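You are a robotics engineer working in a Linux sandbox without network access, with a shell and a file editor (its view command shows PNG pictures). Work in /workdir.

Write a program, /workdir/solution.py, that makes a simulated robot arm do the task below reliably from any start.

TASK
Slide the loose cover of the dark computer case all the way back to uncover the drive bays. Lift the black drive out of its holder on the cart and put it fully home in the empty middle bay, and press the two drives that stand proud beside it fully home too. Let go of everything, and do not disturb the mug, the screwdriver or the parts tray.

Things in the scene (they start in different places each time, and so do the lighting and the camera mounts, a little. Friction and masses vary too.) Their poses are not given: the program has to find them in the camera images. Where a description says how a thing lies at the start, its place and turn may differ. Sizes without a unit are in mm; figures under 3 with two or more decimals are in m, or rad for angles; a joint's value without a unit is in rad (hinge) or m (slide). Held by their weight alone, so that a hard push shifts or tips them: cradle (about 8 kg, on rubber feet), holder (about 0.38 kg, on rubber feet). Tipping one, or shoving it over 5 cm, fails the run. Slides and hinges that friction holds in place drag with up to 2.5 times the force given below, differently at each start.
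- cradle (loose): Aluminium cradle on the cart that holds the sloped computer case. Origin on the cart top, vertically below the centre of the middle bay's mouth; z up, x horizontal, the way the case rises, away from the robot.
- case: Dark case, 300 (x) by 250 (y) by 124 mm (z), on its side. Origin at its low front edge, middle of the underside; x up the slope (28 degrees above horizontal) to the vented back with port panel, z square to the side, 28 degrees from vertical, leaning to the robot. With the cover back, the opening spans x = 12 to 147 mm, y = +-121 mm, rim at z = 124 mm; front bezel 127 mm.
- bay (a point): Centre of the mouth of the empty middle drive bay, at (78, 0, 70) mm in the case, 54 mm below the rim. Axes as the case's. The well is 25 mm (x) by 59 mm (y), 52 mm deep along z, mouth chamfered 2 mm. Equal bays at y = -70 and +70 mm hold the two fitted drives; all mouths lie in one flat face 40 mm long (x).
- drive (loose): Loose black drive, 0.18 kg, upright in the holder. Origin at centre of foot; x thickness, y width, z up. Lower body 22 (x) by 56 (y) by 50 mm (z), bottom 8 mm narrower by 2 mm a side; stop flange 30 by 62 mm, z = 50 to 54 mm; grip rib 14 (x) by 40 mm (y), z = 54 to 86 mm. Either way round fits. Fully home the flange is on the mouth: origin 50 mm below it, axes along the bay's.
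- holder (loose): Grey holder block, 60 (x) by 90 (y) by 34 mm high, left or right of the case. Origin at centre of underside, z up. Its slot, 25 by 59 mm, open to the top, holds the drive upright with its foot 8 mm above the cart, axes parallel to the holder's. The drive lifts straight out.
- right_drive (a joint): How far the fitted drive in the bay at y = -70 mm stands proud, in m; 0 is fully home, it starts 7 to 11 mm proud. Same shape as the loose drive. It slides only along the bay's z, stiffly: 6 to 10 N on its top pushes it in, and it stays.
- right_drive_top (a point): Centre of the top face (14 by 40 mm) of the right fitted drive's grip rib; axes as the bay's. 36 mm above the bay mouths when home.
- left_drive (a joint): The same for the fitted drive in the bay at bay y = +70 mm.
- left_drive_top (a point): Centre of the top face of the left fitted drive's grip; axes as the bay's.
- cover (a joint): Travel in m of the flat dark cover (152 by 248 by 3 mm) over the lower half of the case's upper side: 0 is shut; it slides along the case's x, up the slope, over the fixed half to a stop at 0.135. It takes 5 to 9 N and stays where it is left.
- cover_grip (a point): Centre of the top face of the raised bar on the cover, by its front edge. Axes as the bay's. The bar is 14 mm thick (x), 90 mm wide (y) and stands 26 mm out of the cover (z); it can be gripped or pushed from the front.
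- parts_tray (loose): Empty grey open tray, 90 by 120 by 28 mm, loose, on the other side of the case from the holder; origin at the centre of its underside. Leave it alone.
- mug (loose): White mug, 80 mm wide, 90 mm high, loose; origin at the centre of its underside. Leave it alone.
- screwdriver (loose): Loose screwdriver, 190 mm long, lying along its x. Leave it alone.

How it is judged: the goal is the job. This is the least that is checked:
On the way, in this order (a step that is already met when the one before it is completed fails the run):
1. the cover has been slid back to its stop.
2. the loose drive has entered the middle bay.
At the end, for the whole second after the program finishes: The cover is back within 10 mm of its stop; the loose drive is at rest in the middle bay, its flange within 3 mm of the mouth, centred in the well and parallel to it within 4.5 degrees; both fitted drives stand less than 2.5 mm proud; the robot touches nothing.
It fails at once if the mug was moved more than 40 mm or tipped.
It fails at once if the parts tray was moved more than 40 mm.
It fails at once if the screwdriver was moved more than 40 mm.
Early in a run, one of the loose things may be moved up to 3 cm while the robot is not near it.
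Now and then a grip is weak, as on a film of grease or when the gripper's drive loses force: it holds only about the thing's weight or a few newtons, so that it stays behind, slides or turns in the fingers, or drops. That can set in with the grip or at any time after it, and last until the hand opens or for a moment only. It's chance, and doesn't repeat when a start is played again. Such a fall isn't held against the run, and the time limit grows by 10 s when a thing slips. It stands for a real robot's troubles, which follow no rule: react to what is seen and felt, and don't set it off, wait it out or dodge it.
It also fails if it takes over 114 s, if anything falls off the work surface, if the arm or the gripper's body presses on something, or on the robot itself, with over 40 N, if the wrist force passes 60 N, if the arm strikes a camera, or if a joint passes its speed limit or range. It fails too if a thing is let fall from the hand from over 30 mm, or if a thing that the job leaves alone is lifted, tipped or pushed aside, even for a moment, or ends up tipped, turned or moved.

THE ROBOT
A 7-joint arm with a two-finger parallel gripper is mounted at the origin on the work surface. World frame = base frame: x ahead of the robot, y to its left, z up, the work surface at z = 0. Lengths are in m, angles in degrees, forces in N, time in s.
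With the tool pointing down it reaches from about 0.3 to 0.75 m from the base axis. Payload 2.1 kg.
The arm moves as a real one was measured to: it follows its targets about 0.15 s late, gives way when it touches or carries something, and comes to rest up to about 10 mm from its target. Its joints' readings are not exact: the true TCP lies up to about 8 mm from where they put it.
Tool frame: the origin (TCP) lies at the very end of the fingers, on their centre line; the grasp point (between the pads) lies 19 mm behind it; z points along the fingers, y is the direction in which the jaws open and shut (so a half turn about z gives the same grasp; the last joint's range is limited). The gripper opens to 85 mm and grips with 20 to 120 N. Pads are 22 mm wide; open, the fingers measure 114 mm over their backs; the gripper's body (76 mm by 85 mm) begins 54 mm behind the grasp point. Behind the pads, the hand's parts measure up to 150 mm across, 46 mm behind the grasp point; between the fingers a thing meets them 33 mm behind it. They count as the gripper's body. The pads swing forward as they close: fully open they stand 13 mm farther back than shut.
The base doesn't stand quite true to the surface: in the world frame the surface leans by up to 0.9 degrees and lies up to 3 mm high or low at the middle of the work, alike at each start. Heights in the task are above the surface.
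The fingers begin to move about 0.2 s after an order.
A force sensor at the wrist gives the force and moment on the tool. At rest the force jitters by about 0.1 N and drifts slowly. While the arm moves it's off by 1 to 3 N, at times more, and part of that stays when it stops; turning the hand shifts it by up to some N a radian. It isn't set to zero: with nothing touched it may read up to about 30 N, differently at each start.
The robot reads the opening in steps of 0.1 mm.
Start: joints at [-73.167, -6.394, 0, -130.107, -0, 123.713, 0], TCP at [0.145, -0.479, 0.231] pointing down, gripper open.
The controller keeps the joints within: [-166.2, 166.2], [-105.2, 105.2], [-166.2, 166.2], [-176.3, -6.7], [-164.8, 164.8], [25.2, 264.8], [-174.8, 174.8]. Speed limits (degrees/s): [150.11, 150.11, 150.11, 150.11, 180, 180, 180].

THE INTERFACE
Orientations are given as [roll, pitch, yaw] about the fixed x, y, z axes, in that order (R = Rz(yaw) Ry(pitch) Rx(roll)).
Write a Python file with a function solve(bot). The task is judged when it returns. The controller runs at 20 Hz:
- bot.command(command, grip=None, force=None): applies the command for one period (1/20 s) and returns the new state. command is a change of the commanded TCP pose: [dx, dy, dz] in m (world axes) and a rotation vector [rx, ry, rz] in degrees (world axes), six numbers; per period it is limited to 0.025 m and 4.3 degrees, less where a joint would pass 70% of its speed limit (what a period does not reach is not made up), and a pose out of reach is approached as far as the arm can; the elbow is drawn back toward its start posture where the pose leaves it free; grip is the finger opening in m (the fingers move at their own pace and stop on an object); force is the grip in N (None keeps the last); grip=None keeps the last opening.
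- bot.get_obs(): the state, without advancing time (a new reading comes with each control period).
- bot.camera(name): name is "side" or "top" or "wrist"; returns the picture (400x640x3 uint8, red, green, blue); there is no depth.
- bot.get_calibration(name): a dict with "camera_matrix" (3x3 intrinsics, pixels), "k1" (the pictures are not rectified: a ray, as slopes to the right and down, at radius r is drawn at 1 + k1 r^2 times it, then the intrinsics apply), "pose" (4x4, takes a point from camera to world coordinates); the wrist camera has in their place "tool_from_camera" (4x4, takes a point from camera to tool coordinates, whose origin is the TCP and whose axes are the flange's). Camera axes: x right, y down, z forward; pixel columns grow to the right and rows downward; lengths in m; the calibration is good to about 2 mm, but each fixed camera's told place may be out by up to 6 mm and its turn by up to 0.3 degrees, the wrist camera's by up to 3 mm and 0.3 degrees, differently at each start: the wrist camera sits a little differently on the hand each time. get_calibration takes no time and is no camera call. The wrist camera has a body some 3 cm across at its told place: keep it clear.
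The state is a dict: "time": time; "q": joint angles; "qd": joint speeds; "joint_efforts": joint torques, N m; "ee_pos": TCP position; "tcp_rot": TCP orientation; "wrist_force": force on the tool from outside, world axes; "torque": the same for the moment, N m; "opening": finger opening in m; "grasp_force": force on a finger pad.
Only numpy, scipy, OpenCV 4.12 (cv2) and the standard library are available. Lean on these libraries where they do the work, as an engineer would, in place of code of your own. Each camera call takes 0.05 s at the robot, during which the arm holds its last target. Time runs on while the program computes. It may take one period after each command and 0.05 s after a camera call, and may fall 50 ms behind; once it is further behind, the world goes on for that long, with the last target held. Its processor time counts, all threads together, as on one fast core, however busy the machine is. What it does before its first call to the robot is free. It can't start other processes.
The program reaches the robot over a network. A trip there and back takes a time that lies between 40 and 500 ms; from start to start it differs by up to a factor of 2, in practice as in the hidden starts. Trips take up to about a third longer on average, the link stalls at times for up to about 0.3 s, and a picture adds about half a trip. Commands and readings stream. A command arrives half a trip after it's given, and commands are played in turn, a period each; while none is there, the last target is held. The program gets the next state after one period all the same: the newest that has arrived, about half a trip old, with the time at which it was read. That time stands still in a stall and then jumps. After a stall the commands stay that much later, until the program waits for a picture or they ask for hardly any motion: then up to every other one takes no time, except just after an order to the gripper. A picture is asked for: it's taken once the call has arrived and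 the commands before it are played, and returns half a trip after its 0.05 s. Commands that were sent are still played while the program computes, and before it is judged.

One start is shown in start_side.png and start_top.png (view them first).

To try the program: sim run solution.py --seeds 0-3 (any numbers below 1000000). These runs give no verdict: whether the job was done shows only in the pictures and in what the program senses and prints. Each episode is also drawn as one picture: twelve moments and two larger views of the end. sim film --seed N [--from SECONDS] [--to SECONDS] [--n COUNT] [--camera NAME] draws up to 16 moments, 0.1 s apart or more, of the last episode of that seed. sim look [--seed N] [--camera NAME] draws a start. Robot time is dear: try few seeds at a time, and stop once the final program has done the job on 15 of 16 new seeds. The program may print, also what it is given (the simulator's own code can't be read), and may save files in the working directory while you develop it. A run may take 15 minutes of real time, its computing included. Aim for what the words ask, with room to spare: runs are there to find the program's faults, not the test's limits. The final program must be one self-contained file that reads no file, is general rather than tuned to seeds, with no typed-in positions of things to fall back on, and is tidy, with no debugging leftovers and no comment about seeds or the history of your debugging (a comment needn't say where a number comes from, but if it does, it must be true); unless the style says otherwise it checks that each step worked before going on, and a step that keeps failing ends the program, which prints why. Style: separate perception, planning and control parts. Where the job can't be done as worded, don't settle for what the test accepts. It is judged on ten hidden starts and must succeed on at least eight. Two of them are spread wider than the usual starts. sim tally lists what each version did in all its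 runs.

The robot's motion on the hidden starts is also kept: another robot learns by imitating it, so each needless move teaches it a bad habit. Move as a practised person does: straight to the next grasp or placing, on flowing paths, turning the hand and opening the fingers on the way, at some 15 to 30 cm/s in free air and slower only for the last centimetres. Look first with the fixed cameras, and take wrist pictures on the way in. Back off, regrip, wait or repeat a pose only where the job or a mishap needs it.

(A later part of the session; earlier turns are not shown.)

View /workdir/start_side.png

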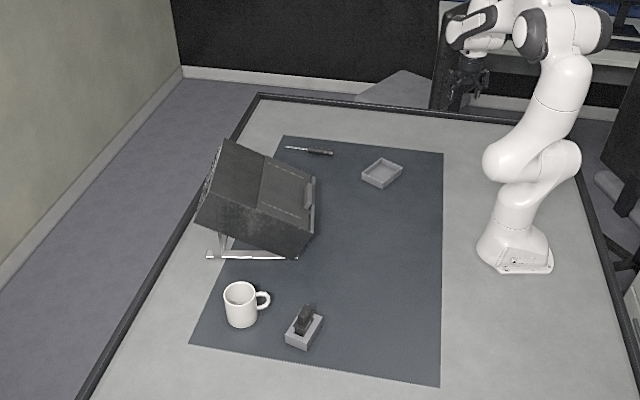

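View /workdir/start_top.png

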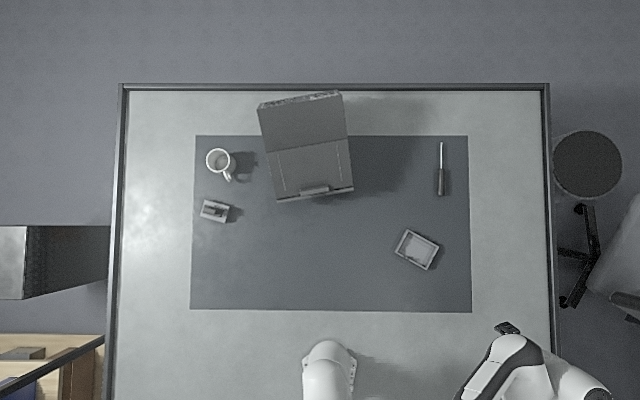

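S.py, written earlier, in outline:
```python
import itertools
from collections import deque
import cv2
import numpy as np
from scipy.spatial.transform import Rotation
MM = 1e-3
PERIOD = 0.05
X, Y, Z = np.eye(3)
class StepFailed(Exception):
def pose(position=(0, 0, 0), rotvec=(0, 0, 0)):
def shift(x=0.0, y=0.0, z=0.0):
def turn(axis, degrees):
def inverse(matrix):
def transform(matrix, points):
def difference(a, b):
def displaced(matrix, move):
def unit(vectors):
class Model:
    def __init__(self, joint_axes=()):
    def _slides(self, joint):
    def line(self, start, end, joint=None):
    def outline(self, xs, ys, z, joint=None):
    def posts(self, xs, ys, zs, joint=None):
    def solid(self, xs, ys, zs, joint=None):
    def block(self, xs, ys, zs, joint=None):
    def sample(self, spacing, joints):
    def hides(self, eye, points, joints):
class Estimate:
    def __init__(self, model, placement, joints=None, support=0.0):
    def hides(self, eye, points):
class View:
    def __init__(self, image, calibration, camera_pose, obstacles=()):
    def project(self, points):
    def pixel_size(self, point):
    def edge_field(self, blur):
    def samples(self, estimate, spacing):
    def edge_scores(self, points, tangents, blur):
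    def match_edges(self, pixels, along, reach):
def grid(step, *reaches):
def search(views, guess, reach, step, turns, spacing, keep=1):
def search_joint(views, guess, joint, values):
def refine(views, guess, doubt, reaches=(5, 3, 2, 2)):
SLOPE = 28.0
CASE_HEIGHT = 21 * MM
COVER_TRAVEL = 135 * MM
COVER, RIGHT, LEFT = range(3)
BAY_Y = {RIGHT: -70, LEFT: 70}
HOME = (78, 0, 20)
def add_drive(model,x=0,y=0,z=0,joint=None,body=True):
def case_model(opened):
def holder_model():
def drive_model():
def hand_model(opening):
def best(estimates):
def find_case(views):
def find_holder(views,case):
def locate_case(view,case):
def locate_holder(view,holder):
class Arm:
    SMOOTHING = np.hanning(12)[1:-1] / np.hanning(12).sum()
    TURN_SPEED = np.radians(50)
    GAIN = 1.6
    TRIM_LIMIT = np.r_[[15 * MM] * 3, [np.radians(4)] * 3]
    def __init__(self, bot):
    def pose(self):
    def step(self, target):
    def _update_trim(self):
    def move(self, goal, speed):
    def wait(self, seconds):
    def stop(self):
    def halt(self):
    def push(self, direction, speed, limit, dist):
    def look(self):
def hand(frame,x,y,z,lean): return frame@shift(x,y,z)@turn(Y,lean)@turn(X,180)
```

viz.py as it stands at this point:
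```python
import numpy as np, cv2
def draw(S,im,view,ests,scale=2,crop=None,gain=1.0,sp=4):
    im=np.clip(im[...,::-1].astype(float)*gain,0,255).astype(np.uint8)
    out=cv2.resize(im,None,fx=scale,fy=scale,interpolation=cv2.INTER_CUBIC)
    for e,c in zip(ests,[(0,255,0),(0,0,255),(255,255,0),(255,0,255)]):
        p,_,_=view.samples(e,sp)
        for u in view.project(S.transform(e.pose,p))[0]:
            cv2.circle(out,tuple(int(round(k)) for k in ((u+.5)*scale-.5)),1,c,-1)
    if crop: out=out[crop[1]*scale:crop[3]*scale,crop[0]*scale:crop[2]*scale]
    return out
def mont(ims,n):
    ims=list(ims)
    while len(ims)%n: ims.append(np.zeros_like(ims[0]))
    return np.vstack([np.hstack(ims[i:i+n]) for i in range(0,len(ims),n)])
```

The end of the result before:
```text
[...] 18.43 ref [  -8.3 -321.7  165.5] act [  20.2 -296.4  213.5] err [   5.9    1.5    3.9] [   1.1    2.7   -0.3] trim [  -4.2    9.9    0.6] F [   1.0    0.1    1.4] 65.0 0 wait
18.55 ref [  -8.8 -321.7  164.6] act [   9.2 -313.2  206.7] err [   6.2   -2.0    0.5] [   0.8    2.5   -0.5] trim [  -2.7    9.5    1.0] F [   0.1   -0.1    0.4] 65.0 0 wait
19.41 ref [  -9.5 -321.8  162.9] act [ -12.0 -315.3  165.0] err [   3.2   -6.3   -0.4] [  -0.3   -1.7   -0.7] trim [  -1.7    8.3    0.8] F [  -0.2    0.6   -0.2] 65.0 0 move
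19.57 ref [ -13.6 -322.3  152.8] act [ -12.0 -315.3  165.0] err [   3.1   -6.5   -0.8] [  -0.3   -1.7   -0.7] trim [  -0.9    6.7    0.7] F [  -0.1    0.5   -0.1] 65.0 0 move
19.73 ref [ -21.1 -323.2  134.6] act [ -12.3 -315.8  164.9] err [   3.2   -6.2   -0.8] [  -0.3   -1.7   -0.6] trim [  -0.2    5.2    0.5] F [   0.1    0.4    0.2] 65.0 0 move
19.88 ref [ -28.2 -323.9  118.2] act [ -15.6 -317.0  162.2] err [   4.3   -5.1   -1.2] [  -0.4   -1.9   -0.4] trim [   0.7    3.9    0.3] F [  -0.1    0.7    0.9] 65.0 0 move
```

```bash
cd /workdir; cat > t3.py <<'E'
import S,pickle,sys,numpy as np,cv2
from S import *
from viz import *
d=pickle.load(open(f'data/r{sys.argv[1]}.pkl','rb'))
def P(o): return pose(o["ee_pos"], Rotation.from_euler("xyz", o["tcp_rot"], degrees=True).as_rotvec())
def view(p):
    cal=d['cal']['wrist'];return View(p['im'],cal,P(p['o'])@cal['tool_from_camera'],[Estimate(hand_model(p['o']['opening']),P(p['o']))])
if __name__=='__main__':
  c=[c for c in d['calls'] if c['n']=='locate_case'][0]['out'];h=[c for c in d['calls'] if c['n']=='locate_holder'][0]['out']
  ims=[]
  for i,p in enumerate(d['pics'][2:]):
    e=Estimate(CASE,c['pose'],c['joints']) if i==0 else Estimate(OPEN_CASE,c['pose'],(.135,.009*(i<2),.009*(i<2)))
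    ims.append(draw(S,p['im'],view(p),[e,Estimate(HOLDER,h['pose'])],1.5,sp=8))
  cv2.imwrite('z.png',mont(ims,2))
E
python3 t3.py 2
```

View /workdir/z.png

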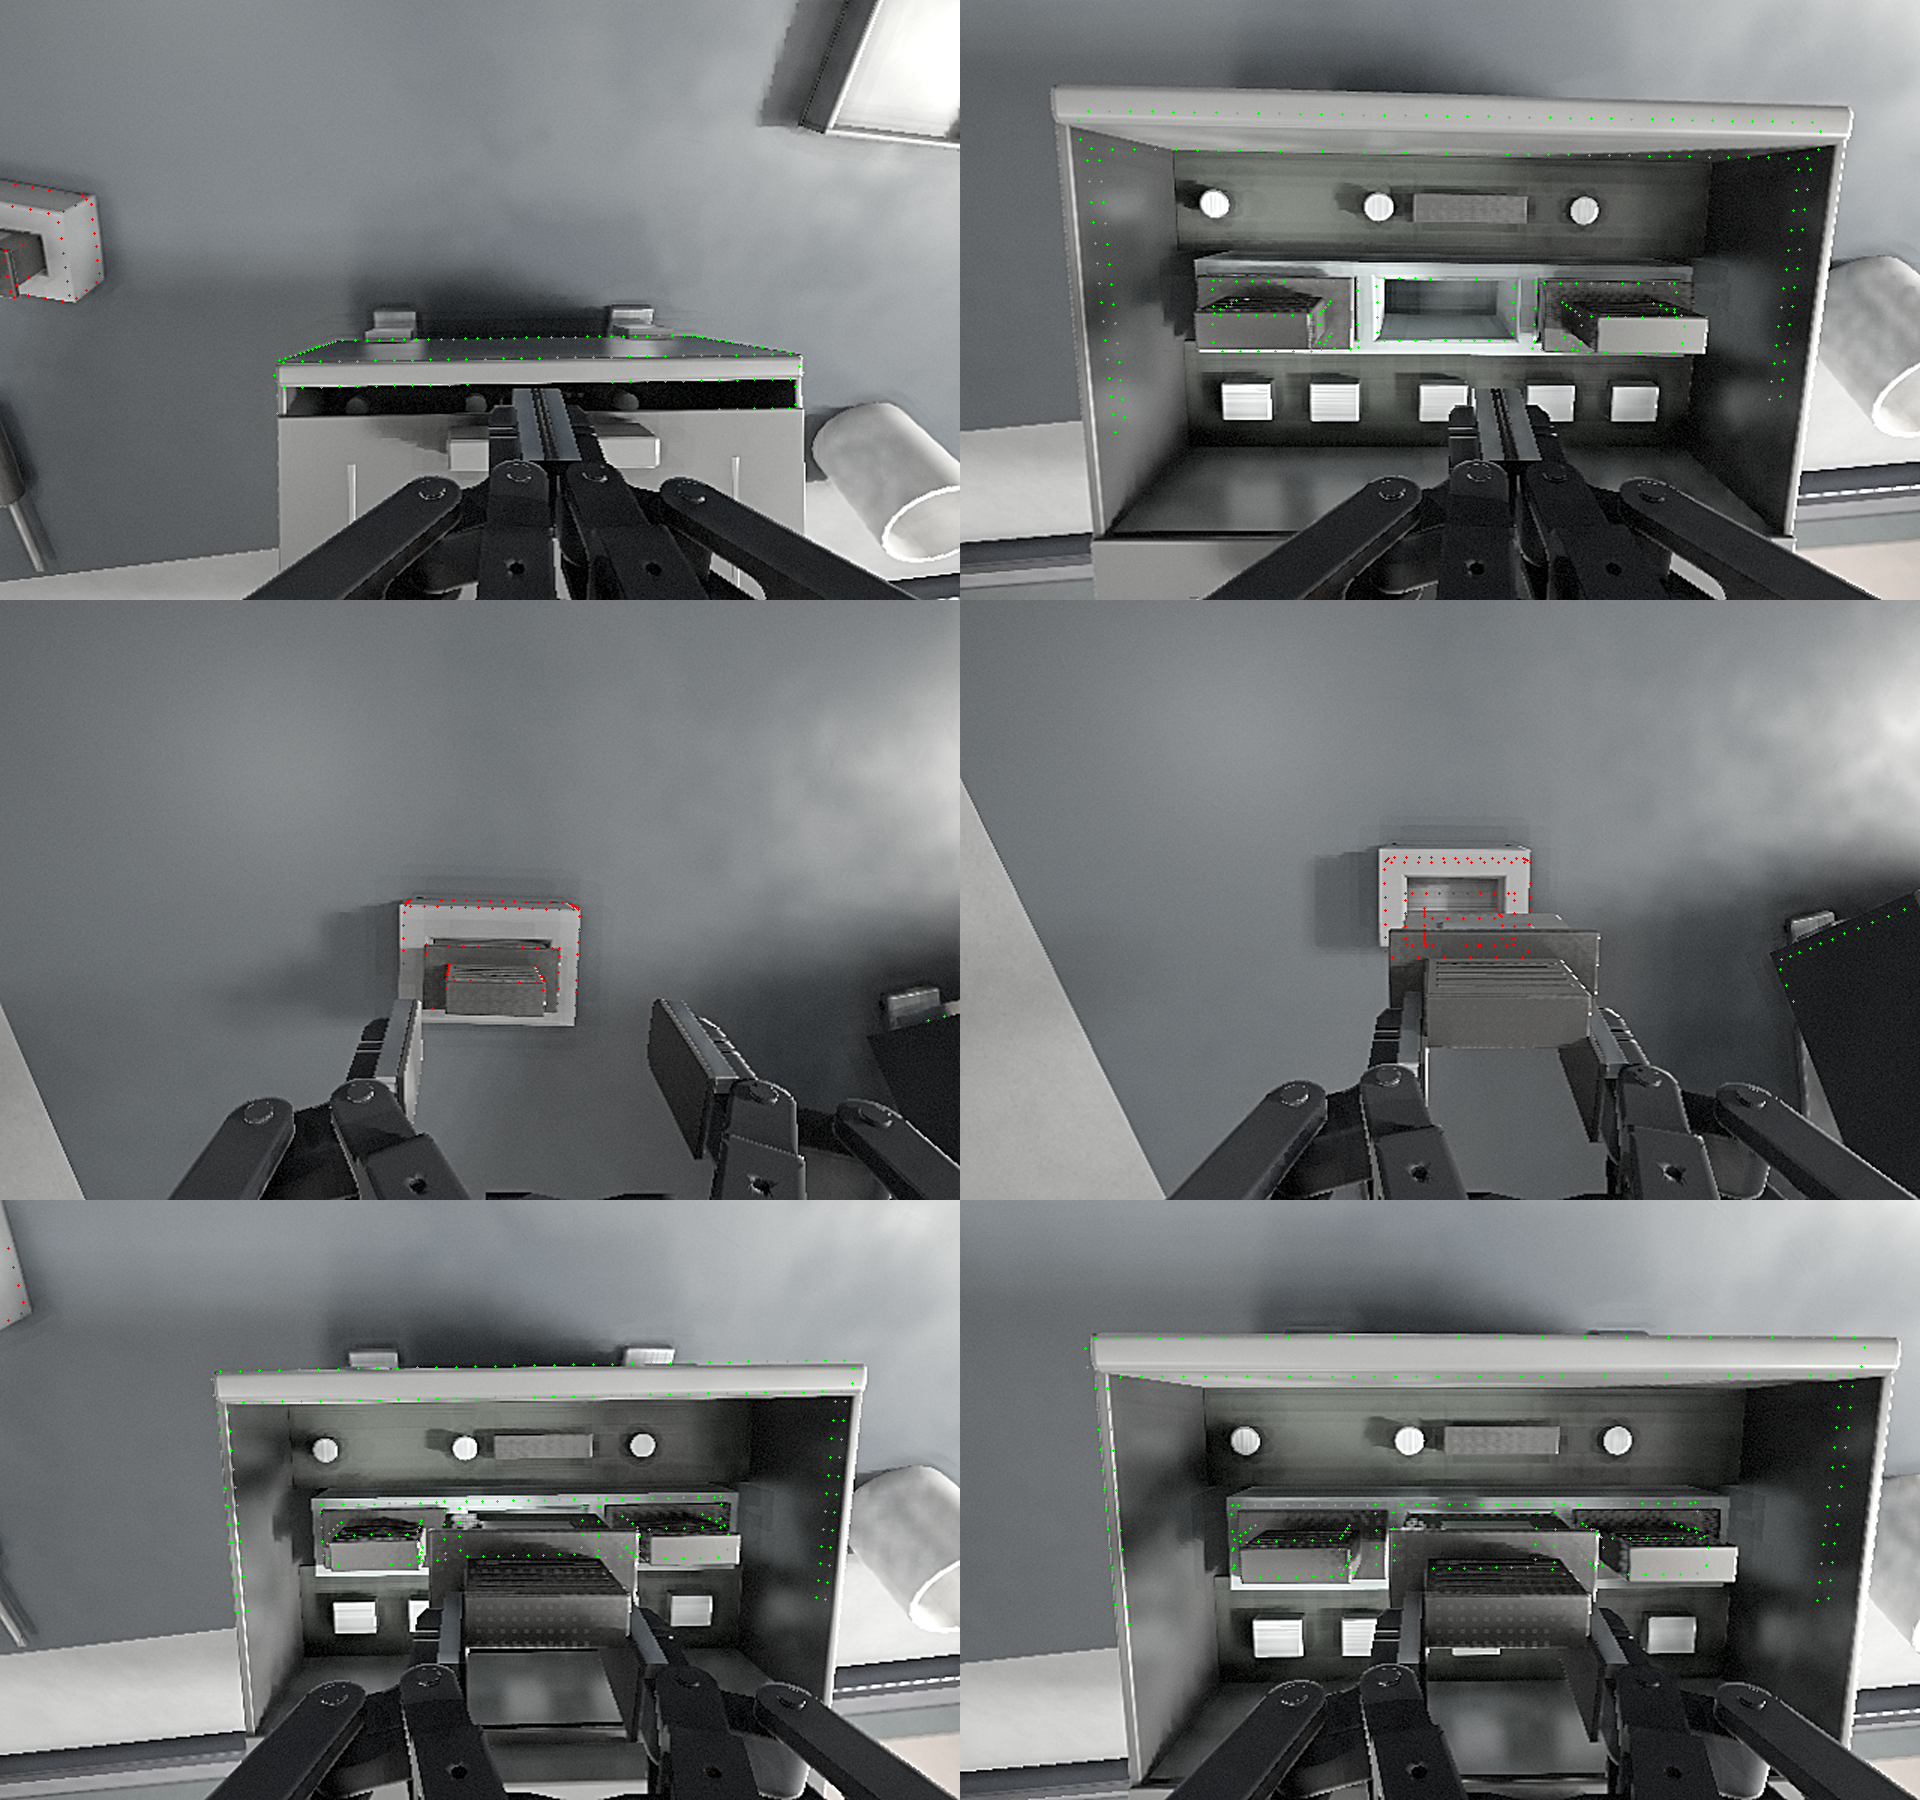

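```bash
cd /workdir; cat > t4.py <<'E'
import sys; sys.argv=['',2]
from t3 import *
np.set_printoptions(precision=1,suppress=True,linewidth=220)
c0=[c for c in d['calls'] if c['n']=='find_case'][0]['out']['pose']
def show(n,e,v):
    D=inverse(c0)@e.pose
    print(n,'in case0',D[:3,3]*1e3,'bay',(transform(D,np.array([.078,0,.07]))-[.078,0,.07])*1e3,Rotation.from_matrix(D[:3,:3]).as_rotvec(degrees=True),e.joints*1e3,round(e.support,2),'cam',transform(inverse(c0),v.pose[:3,3])*1e3)
log,pics,cal=pickle.load(open('data/ex1.pkl','rb'))
for n,im,a,b,k in pics[1:5]:
    v=view(dict(im=im,o=b)); e=locate_case(v,Estimate(CASE,c0,(.013,0,0))); e=refine([v],e,(20,20,20,3,3,3,5,1,1),(3,2,2));show(n,e,v)
ims=[]
for i in(0,1,4,5):
    p=d['pics'][2+i];v=view(p)
    if i==0: e=locate_case(v,Estimate(CASE,c0,(.013,0,0)))
    else: e=search([v],Estimate(OPEN_CASE,c0,(.135,.009*(i<2),.009*(i<2))),(30,30,20),3,(-2,0,2),20)[0]
    e=refine([v],e,(20,20,20,3,3,3,5,3,3),(8,5,3,2,2));show(i,e,v)
    ims.append(draw(S,p['im'],v,[e],2,(60,40,640,400),sp=6))
    k=p['k'];print('   ',[ (round(l['o']['time'],2),transform(inverse(c0),l['o']['ee_pos'])*1e3) for l in d['log'][k-1:k]+[p]+d['log'][k:k+1]])
cv2.imwrite('z.png',mont(ims,2))
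E
python3 t4.py
```

View /workdir/z.png

```text
moving in case0 [18.2 13.1  0.5] bay [16.5 14.4  2.4] [-1.1 -1.4  0. ] [15.  0.  0.] 0.82 cam [-95.4 -18.3 372.2]
view in case0 [ 25.3  27.4 -22.2] bay [ 25.9  28.4 -22.9] [-2.2  0.5 -1.2] [15.8  0.   0. ] 0.83 cam [-93.3 -17.6 373.1]
near in case0 [16.7 13.6  3.3] bay [15.8 13.9  4.2] [-0.3 -0.7 -0. ] [0. 0. 0.] 0.85 cam [-95.  -18.9 307.3]
over in case0 [17.9 13.2 -1.9] bay [16.8 14.  -0.7] [-1.1 -0.9 -0.4] [13.9  0.   0. ] 0.86 cam [-22.5 -15.9 368.1]
0 in case0 [19.4  9.9 -8.1] bay [19.  10.3 -7.7] [-0.6 -0.3 -0.2] [13.8  0.   0. ] 0.88 cam [-12.7 -23.7 379.5]
    [(3.71, array([  6.8, -29.2, 236. ])), (4.08, array([ 22. ,  -4.9, 218.2])), (4.34, array([ 22.5,  -3.9, 217.9]))]
1 in case0 [15.8 12.8  4.9] bay [15.2 11.   5.6] [ 0.9 -0.5 -0.5] [135.   11.9  10.9] 0.62 cam [ 44.   -1.4 310.6]
    [(10.51, array([141.2,  23.3, 129.4])), (10.98, array([106.5,  19.7, 158.2])), (11.03, array([106.9,  19.2, 158.6]))]
4 in case0 [21.6 12.1 -1.7] bay [20.6 12.4 -0.7] [-0.8 -0.7 -0.5] [135.   -2.3  -0.7] 0.81 cam [ 30.3 -14.5 337.4]
    [(25.84, array([ 89.1,   3.2, 219.3])), (26.25, array([ 92.2,   2.3, 184.2])), (26.31, array([ 94.1,   2.4, 184.9]))]
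5 in case0 [20.7 15.8  1.3] bay [19.7 16.   2.4] [-0.6 -0.8 -0.5] [135.   -2.3  -0.1] 0.77 cam [ 40.9  -6.  300.1]
    [(27.21, array([ 94.1,   4.6, 168.4])), (27.65, array([ 99.6,  12.5, 145.8])), (27.71, array([100.4,  13.1, 146.2]))]
```

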